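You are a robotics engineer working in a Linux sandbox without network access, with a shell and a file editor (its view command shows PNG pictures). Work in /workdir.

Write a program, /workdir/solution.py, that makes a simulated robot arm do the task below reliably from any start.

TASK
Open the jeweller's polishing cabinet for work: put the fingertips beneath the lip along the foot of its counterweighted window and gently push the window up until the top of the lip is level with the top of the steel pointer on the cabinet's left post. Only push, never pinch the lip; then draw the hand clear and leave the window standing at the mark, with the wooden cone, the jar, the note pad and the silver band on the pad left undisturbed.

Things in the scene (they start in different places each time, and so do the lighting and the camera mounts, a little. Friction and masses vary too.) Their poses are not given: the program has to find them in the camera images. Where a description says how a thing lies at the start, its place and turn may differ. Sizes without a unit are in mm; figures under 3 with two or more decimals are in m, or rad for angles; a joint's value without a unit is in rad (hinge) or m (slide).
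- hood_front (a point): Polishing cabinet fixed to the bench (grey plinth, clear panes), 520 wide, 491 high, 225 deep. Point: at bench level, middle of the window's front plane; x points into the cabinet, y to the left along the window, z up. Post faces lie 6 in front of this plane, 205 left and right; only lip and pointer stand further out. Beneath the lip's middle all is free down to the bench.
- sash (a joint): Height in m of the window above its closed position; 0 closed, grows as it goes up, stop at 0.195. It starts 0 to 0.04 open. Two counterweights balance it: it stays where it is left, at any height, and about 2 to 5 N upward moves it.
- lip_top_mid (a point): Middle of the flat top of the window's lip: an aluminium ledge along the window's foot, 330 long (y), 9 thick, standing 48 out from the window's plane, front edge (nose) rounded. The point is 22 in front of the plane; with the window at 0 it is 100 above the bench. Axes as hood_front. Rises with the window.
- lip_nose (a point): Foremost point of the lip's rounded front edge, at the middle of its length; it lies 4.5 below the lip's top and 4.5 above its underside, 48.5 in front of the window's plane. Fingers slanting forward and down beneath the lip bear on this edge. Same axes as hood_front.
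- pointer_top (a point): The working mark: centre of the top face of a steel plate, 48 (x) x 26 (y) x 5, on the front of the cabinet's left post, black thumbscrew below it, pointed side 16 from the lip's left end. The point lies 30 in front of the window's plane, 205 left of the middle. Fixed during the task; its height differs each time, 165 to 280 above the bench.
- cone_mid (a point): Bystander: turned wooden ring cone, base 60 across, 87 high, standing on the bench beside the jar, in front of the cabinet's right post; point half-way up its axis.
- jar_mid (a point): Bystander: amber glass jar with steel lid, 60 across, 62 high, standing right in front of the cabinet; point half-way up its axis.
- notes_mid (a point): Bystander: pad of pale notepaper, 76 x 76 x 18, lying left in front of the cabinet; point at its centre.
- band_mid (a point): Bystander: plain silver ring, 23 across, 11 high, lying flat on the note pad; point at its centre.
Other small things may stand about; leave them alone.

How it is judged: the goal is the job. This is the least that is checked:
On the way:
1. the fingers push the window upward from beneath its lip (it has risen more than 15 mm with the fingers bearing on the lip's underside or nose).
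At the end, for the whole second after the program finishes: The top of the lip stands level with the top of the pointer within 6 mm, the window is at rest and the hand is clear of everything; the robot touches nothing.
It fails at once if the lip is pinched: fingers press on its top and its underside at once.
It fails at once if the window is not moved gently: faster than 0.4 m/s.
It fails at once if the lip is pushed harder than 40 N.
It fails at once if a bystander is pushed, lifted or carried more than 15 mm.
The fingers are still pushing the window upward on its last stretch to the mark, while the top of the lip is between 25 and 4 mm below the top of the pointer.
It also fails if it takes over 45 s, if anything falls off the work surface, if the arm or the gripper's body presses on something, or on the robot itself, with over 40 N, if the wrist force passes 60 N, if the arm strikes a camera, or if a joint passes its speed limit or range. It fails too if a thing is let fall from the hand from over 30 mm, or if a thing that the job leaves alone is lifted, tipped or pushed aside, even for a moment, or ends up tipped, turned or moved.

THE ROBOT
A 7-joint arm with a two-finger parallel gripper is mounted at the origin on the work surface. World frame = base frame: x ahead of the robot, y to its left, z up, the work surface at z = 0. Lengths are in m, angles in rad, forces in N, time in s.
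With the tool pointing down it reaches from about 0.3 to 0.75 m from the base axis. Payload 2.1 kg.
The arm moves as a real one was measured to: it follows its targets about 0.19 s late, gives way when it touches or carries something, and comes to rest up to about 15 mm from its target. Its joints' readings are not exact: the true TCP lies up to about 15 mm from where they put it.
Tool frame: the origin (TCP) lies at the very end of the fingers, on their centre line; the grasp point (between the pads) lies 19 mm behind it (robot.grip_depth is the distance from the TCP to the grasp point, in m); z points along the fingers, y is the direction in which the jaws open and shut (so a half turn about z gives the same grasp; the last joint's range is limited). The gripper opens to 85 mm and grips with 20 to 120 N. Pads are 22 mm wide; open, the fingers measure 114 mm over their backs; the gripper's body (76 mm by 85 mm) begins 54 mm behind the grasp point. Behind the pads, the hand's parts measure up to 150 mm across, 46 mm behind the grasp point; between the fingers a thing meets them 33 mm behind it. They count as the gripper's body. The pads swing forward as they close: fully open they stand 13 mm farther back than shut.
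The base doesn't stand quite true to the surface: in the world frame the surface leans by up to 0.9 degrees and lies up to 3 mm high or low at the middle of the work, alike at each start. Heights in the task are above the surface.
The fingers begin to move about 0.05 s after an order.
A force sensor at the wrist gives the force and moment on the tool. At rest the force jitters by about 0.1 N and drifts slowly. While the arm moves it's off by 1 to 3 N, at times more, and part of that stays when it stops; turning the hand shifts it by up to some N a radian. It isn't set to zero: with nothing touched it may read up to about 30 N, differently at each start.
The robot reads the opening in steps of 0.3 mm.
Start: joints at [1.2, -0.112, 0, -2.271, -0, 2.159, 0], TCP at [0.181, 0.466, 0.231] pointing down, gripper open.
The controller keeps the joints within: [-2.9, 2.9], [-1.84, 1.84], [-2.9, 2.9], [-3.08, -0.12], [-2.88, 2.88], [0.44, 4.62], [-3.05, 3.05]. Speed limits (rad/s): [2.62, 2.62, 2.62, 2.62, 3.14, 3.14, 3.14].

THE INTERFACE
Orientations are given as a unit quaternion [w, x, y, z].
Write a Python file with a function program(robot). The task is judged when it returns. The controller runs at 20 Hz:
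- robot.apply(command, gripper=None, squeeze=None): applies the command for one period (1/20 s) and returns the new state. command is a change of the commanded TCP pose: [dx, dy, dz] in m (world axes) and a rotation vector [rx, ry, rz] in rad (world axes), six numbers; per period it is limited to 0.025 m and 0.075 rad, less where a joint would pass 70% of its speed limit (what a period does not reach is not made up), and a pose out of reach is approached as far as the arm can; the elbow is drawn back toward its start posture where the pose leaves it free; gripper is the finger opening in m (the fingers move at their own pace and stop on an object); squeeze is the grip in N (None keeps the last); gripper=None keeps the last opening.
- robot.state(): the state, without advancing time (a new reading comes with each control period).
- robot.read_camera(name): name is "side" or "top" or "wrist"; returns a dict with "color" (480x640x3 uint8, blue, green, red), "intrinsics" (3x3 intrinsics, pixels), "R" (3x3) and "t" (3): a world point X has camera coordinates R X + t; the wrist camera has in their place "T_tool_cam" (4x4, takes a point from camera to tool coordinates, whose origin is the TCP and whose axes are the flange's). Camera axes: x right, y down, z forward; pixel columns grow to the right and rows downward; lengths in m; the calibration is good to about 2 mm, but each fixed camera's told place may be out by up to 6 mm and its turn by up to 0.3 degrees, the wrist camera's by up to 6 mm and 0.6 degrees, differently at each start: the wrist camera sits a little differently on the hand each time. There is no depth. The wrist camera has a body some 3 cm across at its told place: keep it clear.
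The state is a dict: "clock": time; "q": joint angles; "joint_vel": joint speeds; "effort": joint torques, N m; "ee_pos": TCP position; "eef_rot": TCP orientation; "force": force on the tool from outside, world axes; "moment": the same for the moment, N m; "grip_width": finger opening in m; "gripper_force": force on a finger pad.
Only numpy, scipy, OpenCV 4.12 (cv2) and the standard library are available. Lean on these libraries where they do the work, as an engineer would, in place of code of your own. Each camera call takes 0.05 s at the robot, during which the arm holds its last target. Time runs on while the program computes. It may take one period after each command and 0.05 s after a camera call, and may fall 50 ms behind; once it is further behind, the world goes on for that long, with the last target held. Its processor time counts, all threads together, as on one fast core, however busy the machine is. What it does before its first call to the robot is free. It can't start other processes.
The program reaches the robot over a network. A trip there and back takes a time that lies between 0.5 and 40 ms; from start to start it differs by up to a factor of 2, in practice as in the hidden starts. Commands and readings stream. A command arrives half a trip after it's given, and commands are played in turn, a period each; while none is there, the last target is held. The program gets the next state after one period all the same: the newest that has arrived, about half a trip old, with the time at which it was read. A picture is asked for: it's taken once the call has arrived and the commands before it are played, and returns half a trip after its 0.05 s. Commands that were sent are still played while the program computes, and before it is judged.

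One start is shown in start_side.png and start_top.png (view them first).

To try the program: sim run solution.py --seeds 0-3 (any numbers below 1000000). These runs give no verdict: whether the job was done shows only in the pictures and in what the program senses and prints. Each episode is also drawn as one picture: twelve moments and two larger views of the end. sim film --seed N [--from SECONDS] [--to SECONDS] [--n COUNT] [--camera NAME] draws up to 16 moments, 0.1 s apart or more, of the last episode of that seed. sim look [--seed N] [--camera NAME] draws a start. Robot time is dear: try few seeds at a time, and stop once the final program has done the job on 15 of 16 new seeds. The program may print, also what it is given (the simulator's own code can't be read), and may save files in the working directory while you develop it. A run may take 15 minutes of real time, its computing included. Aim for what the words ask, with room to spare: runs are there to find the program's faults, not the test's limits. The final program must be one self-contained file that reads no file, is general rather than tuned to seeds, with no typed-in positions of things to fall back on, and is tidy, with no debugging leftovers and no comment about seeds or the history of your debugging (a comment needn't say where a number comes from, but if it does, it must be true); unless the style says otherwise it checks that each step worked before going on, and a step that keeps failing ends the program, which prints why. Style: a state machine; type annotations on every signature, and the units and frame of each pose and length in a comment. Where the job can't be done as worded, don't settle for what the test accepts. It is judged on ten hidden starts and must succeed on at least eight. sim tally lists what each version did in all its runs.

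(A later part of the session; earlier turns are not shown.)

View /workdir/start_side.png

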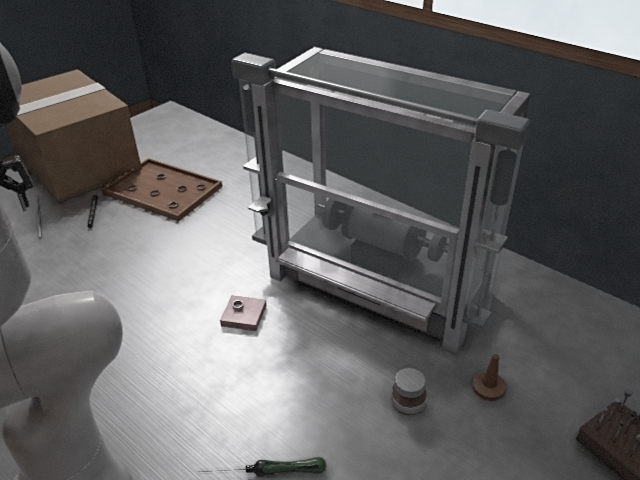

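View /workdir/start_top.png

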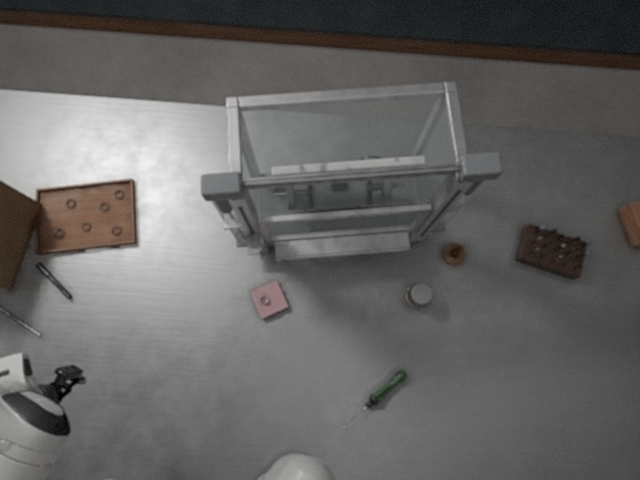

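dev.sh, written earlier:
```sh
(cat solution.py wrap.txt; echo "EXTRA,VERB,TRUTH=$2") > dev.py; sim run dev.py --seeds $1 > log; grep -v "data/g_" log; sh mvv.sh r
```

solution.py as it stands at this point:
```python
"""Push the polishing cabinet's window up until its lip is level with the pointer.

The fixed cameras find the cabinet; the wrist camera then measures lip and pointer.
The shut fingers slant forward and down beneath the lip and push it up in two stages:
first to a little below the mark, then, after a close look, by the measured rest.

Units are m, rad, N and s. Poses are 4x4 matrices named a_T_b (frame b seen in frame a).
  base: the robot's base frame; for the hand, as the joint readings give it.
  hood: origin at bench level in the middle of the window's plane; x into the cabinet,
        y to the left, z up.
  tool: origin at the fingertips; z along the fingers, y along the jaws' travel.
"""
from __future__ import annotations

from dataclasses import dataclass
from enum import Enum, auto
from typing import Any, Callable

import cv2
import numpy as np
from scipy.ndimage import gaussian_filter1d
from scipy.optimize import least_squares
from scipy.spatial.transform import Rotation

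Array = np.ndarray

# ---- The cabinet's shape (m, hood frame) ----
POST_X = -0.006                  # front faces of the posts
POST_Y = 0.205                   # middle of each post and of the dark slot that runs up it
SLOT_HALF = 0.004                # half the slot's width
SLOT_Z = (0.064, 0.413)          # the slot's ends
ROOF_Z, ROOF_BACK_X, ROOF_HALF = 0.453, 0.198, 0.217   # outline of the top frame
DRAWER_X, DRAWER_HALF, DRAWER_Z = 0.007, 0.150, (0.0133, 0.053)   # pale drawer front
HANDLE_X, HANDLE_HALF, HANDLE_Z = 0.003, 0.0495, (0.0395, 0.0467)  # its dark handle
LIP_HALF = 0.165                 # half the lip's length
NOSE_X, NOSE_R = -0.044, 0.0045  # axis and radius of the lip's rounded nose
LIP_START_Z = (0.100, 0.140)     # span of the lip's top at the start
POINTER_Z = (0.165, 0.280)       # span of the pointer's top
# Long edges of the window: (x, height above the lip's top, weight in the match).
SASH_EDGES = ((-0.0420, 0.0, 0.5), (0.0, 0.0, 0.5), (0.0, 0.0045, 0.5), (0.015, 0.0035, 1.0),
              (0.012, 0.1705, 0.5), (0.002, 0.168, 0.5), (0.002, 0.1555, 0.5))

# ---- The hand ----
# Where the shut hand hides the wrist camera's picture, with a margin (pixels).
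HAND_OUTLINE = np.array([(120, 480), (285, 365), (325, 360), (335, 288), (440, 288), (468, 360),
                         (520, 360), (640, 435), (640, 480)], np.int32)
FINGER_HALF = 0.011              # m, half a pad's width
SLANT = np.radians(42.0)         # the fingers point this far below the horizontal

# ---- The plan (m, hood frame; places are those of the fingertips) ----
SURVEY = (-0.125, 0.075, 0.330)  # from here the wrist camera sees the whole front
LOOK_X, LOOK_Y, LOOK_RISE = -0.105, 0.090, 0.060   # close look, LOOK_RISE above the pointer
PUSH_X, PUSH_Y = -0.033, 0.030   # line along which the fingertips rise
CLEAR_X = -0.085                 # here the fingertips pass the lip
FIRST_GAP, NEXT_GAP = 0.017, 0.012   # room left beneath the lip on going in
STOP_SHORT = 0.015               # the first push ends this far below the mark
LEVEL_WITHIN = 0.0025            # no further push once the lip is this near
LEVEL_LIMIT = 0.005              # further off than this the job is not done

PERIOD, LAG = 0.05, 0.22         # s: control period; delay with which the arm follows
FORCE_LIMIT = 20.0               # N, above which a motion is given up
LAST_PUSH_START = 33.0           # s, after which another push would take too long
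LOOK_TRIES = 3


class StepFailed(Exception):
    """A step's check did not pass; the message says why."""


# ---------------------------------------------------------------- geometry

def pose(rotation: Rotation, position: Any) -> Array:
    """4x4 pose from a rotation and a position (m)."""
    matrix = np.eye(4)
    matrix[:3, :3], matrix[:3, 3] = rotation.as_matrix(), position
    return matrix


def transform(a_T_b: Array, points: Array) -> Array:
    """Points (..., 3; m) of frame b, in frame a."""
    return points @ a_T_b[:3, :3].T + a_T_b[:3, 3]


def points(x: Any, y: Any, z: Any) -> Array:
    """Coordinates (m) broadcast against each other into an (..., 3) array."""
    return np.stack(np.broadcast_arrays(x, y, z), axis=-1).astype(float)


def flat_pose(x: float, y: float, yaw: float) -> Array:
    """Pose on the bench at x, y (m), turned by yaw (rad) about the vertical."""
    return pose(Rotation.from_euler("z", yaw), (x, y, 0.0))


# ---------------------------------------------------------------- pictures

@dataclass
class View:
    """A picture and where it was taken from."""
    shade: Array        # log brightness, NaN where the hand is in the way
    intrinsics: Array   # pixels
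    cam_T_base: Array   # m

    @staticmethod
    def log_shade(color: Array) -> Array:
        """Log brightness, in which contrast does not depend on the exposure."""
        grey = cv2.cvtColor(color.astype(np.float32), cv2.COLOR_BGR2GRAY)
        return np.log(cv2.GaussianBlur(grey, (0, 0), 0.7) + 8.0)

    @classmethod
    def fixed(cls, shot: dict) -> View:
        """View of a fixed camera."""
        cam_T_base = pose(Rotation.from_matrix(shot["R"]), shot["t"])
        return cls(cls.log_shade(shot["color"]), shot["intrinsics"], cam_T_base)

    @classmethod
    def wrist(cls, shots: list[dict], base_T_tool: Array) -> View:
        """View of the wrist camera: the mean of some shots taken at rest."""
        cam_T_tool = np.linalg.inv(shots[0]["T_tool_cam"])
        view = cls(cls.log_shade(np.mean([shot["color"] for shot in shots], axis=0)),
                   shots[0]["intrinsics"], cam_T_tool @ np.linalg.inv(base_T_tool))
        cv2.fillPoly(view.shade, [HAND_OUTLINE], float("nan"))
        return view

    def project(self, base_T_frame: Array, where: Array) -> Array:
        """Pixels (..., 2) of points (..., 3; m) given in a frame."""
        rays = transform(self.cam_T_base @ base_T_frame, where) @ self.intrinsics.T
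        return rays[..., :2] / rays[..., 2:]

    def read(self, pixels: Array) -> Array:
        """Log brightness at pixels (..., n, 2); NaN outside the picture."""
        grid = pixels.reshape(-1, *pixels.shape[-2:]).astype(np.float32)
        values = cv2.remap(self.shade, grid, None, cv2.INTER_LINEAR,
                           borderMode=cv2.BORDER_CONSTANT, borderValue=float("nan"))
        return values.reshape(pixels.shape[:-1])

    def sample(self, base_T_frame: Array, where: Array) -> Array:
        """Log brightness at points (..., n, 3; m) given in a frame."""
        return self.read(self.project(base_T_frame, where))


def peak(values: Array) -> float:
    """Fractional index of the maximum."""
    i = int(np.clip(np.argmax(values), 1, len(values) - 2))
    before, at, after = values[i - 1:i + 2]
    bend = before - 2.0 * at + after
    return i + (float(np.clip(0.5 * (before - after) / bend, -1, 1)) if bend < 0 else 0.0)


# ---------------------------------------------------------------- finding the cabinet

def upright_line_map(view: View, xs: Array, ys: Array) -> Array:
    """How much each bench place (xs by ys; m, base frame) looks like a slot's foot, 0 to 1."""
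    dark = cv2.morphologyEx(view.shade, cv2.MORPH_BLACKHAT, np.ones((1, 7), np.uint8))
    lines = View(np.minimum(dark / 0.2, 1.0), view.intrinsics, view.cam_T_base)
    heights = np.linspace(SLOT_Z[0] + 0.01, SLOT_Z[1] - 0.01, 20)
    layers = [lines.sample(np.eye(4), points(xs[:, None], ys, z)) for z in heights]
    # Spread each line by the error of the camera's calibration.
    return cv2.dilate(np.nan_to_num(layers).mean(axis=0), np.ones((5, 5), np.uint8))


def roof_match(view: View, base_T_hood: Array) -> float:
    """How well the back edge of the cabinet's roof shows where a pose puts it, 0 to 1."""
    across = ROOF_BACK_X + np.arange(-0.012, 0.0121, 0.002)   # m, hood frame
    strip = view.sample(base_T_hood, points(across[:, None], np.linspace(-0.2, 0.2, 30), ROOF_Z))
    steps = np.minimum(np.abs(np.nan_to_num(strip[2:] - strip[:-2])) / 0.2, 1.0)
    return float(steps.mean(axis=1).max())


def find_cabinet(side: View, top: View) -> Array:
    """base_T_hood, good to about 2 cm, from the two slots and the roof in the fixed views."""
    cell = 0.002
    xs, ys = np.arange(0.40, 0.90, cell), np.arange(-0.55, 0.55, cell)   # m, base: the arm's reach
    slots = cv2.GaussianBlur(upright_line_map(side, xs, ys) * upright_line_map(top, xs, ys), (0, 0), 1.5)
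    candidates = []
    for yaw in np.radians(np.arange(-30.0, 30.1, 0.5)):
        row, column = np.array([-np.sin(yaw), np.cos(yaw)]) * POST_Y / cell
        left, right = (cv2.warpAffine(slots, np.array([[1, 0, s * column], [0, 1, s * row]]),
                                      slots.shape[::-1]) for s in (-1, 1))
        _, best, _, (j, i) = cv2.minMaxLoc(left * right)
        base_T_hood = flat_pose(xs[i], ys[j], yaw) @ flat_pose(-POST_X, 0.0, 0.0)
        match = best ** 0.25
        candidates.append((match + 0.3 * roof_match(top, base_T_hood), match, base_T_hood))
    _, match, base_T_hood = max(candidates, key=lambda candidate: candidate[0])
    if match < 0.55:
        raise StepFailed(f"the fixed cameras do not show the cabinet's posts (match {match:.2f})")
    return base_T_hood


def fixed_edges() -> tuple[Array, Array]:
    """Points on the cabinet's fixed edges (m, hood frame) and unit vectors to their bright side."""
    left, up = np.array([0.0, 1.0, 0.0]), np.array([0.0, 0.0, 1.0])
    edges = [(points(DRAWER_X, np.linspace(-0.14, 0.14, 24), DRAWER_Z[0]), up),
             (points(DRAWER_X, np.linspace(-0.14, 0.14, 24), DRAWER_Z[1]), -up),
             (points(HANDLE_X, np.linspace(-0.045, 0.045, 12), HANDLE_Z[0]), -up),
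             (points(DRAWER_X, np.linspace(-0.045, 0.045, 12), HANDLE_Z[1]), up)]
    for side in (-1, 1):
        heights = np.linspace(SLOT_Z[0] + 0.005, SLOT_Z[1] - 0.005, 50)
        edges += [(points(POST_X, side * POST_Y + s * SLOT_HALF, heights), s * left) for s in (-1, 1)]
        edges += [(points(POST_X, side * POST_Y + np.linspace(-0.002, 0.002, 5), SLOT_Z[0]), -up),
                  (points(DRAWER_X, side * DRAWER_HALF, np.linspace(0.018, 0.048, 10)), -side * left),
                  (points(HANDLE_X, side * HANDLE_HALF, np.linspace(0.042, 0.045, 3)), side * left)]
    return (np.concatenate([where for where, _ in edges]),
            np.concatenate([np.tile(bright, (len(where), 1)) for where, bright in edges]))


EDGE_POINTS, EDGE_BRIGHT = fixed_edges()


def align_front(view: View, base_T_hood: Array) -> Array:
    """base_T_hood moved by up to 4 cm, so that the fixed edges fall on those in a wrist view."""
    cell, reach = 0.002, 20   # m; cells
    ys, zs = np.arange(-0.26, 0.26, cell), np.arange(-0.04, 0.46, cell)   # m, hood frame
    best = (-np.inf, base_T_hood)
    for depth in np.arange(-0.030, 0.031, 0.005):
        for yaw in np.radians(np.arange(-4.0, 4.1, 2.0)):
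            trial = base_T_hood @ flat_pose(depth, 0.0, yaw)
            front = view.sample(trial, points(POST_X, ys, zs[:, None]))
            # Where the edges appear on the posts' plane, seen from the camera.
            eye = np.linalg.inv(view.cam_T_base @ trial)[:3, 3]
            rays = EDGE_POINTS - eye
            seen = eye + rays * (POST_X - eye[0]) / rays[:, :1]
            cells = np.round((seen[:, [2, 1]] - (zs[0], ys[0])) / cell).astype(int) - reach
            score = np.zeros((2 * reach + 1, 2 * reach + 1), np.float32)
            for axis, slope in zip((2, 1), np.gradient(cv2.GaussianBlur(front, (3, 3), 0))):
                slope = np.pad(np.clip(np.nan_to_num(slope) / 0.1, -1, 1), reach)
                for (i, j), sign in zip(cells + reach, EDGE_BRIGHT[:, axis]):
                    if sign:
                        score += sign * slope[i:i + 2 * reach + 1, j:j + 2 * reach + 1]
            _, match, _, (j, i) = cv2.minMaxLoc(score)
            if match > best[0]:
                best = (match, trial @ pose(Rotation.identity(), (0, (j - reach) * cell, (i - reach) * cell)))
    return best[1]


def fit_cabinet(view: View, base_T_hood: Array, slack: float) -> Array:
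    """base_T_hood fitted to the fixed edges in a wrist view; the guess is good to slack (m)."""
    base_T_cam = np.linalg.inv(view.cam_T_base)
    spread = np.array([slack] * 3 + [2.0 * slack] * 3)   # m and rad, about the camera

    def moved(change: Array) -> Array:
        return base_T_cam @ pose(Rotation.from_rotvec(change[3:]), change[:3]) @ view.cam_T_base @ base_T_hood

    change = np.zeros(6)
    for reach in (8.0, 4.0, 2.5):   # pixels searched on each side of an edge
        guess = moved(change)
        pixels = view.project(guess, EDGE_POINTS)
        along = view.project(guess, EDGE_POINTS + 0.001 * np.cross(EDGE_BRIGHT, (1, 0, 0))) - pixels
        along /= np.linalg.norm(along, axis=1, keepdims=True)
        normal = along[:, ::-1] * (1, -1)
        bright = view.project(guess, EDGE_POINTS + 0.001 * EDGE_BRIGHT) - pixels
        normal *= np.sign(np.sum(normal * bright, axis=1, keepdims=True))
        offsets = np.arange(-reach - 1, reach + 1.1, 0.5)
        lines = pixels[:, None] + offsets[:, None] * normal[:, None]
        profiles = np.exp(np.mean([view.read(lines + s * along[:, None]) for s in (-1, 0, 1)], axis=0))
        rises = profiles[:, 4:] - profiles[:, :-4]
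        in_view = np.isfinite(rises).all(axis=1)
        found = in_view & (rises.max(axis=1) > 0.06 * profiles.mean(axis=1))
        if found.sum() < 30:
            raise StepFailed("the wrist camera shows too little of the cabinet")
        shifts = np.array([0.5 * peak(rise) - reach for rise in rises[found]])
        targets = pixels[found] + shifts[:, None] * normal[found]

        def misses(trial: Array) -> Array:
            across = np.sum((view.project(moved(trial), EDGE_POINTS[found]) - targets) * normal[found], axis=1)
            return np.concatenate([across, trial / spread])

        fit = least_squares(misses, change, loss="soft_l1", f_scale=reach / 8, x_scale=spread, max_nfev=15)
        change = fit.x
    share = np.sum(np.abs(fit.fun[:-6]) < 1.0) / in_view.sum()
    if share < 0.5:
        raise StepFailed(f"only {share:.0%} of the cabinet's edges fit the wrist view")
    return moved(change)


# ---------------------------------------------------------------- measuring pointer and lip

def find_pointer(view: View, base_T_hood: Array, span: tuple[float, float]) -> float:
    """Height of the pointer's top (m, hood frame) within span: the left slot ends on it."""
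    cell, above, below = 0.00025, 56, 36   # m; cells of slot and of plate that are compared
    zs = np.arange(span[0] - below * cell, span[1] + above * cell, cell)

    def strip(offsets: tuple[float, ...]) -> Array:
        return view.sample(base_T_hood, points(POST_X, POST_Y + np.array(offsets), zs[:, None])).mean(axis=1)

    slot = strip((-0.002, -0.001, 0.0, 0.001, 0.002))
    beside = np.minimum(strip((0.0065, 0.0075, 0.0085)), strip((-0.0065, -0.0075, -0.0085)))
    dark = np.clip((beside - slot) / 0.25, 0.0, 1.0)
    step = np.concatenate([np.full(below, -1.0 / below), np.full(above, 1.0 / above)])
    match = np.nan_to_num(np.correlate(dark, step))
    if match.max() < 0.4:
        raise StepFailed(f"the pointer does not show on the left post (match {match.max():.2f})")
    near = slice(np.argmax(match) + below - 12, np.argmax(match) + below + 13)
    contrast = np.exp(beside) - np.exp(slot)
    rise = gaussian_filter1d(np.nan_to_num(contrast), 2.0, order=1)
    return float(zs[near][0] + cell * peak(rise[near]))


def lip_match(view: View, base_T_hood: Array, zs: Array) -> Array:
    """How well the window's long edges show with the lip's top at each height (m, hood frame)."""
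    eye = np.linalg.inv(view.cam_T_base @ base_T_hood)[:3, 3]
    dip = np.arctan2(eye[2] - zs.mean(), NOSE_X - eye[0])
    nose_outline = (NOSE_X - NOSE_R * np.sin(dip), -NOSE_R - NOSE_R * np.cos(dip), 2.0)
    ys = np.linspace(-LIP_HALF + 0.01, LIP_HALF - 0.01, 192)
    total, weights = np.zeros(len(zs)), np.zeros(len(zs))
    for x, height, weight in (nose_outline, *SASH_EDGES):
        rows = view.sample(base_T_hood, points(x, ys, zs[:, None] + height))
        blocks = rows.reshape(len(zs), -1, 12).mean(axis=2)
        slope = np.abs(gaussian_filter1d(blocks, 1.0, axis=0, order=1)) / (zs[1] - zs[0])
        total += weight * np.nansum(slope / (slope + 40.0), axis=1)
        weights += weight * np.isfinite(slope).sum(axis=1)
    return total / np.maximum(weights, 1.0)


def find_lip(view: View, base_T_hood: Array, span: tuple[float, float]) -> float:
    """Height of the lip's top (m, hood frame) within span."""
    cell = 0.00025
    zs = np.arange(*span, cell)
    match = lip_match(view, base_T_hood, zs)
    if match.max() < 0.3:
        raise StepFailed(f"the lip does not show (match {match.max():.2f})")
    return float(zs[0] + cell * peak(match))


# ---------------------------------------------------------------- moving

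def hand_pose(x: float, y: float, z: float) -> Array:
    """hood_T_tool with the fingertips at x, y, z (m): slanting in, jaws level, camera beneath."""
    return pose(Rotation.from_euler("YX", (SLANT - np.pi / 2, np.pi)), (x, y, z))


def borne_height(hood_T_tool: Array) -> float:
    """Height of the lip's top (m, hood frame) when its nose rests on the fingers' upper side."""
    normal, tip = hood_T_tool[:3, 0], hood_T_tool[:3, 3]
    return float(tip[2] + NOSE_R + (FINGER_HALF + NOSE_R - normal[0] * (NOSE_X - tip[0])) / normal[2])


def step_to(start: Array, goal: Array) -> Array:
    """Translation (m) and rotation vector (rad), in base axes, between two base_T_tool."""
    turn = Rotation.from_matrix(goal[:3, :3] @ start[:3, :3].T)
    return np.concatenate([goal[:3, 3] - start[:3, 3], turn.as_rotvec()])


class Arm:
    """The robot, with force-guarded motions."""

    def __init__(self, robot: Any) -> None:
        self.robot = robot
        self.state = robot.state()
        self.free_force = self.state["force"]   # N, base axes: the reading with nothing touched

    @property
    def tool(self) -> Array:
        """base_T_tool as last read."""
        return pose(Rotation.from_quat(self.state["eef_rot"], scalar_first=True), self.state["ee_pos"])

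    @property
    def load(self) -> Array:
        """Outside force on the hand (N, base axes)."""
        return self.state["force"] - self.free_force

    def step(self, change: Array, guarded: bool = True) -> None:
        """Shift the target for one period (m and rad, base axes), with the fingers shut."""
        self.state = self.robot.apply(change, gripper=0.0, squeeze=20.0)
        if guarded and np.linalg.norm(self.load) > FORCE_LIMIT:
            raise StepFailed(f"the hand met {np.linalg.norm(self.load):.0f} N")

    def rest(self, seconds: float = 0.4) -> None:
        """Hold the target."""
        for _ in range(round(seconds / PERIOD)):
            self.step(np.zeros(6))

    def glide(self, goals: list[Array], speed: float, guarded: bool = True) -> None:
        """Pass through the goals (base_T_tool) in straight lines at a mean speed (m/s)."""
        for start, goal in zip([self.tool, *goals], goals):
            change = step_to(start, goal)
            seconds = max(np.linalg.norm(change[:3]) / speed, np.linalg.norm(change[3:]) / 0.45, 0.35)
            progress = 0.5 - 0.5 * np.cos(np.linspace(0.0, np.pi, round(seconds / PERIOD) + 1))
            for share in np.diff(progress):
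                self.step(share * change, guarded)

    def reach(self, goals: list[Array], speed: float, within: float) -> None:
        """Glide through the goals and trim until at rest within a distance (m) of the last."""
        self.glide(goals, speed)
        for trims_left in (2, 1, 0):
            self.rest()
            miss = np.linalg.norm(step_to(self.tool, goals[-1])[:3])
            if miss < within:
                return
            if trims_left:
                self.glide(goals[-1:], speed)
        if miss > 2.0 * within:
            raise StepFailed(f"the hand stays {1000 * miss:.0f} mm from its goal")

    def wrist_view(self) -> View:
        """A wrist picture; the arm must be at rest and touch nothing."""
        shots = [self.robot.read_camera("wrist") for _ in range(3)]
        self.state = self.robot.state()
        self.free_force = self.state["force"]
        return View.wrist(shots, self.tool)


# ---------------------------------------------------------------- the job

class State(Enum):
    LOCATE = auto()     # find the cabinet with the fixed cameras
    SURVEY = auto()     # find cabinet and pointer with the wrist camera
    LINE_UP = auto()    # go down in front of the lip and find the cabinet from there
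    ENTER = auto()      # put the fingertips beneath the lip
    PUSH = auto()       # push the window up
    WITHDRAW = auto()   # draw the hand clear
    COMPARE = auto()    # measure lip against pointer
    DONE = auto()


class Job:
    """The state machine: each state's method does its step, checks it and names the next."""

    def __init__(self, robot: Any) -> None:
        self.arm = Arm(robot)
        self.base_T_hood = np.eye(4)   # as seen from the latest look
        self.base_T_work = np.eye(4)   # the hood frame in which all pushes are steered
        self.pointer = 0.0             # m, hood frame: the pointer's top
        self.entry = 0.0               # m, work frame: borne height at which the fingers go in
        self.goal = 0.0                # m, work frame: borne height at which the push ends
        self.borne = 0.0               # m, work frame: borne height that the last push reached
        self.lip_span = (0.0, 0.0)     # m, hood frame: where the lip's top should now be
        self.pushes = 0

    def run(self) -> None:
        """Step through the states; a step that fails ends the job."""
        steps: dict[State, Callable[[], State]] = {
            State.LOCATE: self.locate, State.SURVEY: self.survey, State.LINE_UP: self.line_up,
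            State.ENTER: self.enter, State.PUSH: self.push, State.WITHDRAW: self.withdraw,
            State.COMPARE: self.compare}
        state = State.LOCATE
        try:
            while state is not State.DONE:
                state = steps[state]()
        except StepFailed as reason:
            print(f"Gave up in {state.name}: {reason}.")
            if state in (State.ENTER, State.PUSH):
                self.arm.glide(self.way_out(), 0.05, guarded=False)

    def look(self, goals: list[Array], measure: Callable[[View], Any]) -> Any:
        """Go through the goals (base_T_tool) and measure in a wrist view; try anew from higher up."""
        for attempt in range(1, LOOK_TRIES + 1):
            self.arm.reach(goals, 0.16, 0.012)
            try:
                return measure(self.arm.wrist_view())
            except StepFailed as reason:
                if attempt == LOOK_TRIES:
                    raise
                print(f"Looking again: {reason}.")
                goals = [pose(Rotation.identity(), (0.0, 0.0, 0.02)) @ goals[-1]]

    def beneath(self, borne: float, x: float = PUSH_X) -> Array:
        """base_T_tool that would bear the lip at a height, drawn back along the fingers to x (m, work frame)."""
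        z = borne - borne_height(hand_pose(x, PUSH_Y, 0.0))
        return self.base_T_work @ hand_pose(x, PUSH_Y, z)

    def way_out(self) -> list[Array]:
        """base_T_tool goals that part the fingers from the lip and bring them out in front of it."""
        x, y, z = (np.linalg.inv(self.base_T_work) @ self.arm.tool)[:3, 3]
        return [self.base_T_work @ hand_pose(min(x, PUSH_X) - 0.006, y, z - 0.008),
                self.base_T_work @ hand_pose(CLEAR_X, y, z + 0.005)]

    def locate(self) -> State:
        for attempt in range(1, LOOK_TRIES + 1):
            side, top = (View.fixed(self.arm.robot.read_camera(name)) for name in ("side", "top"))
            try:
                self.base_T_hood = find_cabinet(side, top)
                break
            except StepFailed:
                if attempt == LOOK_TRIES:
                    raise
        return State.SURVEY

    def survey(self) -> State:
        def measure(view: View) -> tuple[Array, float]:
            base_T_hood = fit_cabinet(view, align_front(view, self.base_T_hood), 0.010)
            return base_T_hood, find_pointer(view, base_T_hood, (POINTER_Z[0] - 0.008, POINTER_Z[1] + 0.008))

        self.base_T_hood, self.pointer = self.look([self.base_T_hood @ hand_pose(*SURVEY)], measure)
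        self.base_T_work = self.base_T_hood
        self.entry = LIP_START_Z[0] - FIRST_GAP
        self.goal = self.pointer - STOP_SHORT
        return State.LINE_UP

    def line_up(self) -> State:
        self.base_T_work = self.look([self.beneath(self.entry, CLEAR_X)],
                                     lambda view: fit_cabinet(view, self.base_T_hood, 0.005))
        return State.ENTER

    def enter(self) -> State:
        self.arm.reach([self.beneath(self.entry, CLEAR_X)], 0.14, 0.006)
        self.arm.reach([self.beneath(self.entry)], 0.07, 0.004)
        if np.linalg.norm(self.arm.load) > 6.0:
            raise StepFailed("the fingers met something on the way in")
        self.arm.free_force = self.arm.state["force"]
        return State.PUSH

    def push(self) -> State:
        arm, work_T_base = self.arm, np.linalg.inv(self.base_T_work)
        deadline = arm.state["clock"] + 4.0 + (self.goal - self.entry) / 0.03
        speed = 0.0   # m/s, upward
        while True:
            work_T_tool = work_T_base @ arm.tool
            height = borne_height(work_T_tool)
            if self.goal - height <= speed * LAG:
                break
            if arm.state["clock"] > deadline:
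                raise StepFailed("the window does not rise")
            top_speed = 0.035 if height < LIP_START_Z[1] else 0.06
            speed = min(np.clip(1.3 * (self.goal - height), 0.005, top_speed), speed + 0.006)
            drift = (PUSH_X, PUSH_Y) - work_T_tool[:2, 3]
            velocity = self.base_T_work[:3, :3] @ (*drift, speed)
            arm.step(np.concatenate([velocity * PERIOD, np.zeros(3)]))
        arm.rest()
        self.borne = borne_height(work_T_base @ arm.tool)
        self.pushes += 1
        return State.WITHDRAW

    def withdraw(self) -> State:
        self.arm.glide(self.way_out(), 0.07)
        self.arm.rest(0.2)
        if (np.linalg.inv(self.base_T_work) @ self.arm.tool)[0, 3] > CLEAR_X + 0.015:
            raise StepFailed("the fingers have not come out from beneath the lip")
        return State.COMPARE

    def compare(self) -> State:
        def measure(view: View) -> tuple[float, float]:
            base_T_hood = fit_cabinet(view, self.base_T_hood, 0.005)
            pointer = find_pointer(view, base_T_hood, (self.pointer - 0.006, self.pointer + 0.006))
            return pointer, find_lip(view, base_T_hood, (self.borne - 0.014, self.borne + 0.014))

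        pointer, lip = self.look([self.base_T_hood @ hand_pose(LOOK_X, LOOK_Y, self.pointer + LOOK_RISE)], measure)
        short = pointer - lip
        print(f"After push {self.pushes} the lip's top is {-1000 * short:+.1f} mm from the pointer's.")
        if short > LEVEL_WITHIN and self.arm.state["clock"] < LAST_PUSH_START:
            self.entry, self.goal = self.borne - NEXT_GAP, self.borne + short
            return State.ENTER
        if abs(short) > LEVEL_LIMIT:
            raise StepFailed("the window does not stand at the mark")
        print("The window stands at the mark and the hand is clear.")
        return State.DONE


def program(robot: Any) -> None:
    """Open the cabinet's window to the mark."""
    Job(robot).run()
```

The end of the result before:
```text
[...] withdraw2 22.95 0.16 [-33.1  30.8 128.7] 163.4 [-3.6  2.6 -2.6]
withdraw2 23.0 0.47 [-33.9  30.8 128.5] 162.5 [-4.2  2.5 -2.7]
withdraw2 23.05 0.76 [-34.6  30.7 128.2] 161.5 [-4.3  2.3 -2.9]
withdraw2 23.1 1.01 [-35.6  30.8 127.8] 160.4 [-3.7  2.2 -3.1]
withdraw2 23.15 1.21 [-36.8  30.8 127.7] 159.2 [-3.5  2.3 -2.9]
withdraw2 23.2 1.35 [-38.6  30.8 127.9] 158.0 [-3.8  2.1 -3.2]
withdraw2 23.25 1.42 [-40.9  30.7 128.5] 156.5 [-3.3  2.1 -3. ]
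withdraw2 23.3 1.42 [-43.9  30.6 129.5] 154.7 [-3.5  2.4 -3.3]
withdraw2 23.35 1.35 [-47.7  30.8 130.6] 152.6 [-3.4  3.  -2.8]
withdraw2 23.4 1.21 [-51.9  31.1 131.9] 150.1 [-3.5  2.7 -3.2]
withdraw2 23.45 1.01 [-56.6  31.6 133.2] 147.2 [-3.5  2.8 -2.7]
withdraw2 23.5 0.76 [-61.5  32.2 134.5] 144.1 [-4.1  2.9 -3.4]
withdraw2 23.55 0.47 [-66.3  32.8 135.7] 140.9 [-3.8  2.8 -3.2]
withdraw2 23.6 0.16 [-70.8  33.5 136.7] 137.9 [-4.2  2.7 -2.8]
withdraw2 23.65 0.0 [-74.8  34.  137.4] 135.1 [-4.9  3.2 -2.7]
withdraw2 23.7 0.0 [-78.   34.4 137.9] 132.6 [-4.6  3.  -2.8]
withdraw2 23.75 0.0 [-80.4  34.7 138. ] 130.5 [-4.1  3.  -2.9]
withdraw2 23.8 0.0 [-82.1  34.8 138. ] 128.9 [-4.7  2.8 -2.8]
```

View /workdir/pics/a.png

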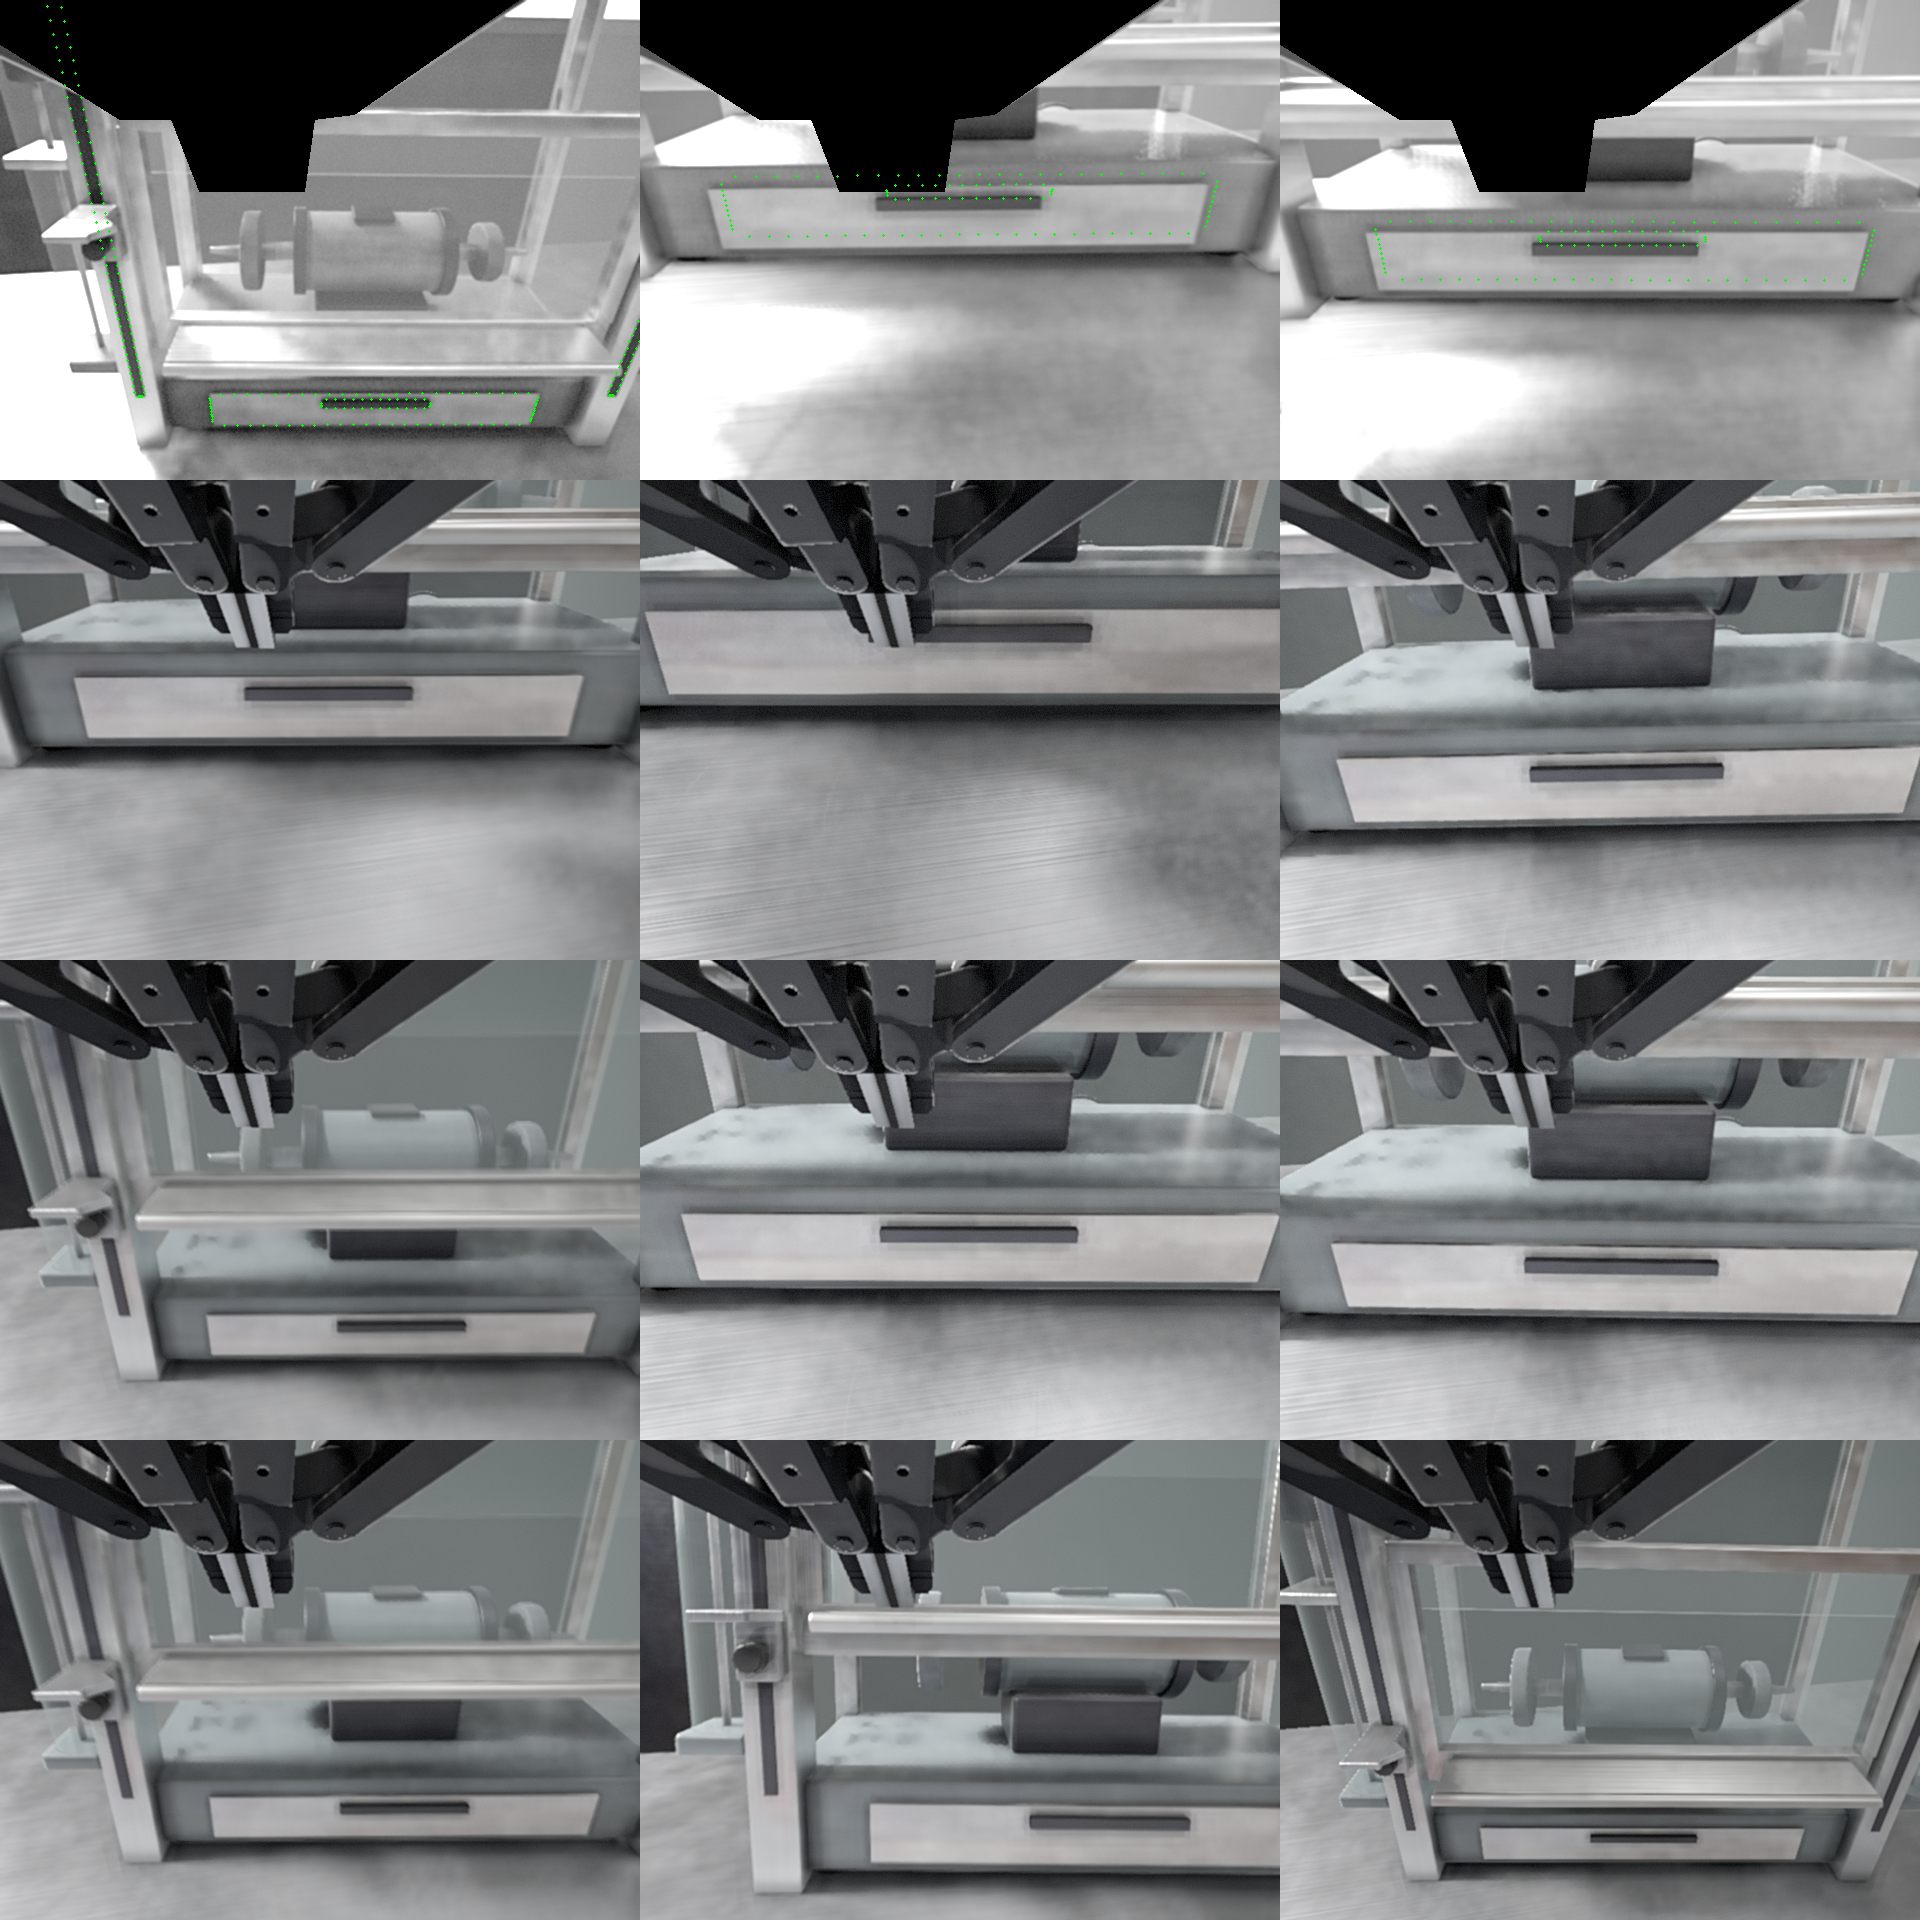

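```bash
cd /workdir; python3 - <<'E'
s=open("solution.py").read()
def rep(a,b):
    global s
    assert a in s,a
    s=s.replace(a,b)
rep('''def align_front(view: View, base_T_hood: Array) -> Array:
    """base_T_hood moved by up to 4 cm, so that the fixed edges fall on those in a wrist view."""
    cell, reach = 0.002, 20   # m; cells''','''def align_front(view: View, base_T_hood: Array, slack: float) -> Array:
    """base_T_hood moved by up to slack (m), so that the fixed edges fall on those in a wrist view."""
    cell = 0.002
    reach = round(slack / cell)''')
rep('''np.arange(-0.030, 0.031, 0.005)''','''np.linspace(-slack, slack, 2 * round(slack / 0.005) + 1)''')
rep('''np.radians(np.arange(-4.0, 4.1, 2.0))''','''np.linspace(-2.0 * slack, 2.0 * slack, 2 * round(slack / 0.016) + 1)''')
rep('''    base_T_cam = np.linalg.inv(view.cam_T_base)
    spread = np.array([slack] * 3 + [2.0 * slack] * 3) ''','''    base_T_hood = align_front(view, base_T_hood, slack)
    base_T_cam = np.linalg.inv(view.cam_T_base)
    spread = np.array([0.3 * slack] * 3 + [0.6 * slack] * 3) ''')
rep("fit_cabinet(view, align_front(view, self.base_T_hood), 0.010)","fit_cabinet(view, self.base_T_hood, 0.035)")
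s=s.replace("fit_cabinet(view, self.base_T_hood, 0.005)","fit_cabinet(view, self.base_T_hood, 0.015)")
rep("PUSH_X, PUSH_Y = -0.033","PUSH_X, PUSH_Y = -0.038")
rep("FIRST_GAP, NEXT_GAP = 0.017, 0.012   # room left beneath the lip on going in","ENTRY_GAP = 0.022                # room left beneath the lip on going in")
s=s.replace("FIRST_GAP","ENTRY_GAP").replace("NEXT_GAP","ENTRY_GAP")
rep("STOP_SHORT = 0.015 ","STOP_SHORT = 0.017 ")
rep("- 0.006, y, z - 0.008)","- 0.010, y, z - 0.014)");rep("CLEAR_X, y, z + 0.005","CLEAR_X, y, z - 0.005")
open("solution.py","w").write(s)
E
sh dev.sh 0-7 0,0,1
```

```text
seed 0: ran (29.5 s, 1.07 s of it while the program computed)
  peaks (forces smoothed over 0.04 s; joint_speed as a share of its limit): {'wrist_N': 3.35, 'joint_speed': 0.65}
  printed:
    After push 1 the lip's top is -14.7 mm from the pointer's.
    After push 2 the lip's top is -2.1 mm from the pointer's.
    The window stands at the mark and the hand is clear.
seed 1: ran (21.62 s, 0.84 s of it while the program computed)
  peaks (forces smoothed over 0.04 s; joint_speed as a share of its limit): {'wrist_N': 15.03, 'joint_speed': 0.5}
  printed:
    Gave up in WITHDRAW: the fingers have not come out from beneath the lip.
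seed 2: ran (28.47 s, 1.04 s of it while the program computed)
  peaks (forces smoothed over 0.04 s; joint_speed as a share of its limit): {'wrist_N': 4.35, 'joint_speed': 0.71}
  printed:
    After push 1 the lip's top is -17.2 mm from the pointer's.
    After push 2 the lip's top is +5.9 mm from the pointer's.
    Gave up in COMPARE: the window does not stand at the mark.
seed 3: ran (31.02 s, 1.04 s of it while the program computed)
  peaks (forces smoothed over 0.04 s; joint_speed as a share of its limit): {'wrist_N': 4.35, 'joint_speed': 0.7}
  printed:
    After push 1 the lip's top is -20.2 mm from the pointer's.
    After push 2 the lip's top is -0.3 mm from the pointer's.
    The window stands at the mark and the hand is clear.
seed 4: ran (29.2 s, 0.97 s of it while the program computed)
  peaks (forces smoothed over 0.04 s; joint_speed as a share of its limit): {'wrist_N': 4.65, 'joint_speed': 0.67}
  printed:
    After push 1 the lip's top is -21.3 mm from the pointer's.
    After push 2 the lip's top is +6.2 mm from the pointer's.
    Gave up in COMPARE: the window does not stand at the mark.
seed 5: ran (26.92 s, 1.9 s of it while the program computed)
  peaks (forces smoothed over 0.04 s; joint_speed as a share of its limit): {'wrist_N': 4.37, 'joint_speed': 0.69}
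  printed:
    Looking again: only 39% of the cabinet's edges fit the wrist view.
    Looking again: only 47% of the cabinet's edges fit the wrist view.
    Looking again: only 46% of the cabinet's edges fit the wrist view.
    Looking again: the pointer does not show on the left post (match -0.00).
    Looking again: the pointer does not show on the left post (match -0.00).
    Gave up in COMPARE: the pointer does not show on the left post (match -0.00).
seed 6: ran (30.38 s, 1.04 s of it while the program computed)
  peaks (forces smoothed over 0.04 s; joint_speed as a share of its limit): {'wrist_N': 3.79, 'joint_speed': 0.7}
  printed:
    After push 1 the lip's top is -19.2 mm from the pointer's.
    After push 2 the lip's top is +0.8 mm from the pointer's.
    The window stands at the mark and the hand is clear.
seed 7: ran (27.98 s, 1.06 s of it while the program computed)
  peaks (forces smoothed over 0.04 s; joint_speed as a share of its limit): {'wrist_N': 3.43, 'joint_speed': 0.68}
  printed:
    After push 1 the lip's top is -27.4 mm from the pointer's.
    After push 2 the lip's top is +8.0 mm from the pointer's.
    Gave up in COMPARE: the window does not stand at the mark.
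seed 0 drawn, picture: /workdir/pics/film_28_0.png
seed 1 drawn, picture: /workdir/pics/film_28_1.png
seed 2 drawn, picture: /workdir/pics/film_28_2.png
seed 3 drawn, picture: /workdir/pics/film_28_3.png
seed 4 drawn, picture: /workdir/pics/film_28_4.png
seed 5 drawn, picture: /workdir/pics/film_28_5.png
seed 6 drawn, picture: /workdir/pics/film_28_6.png
seed 7 drawn, picture: /workdir/pics/film_28_7.png
8 run
```

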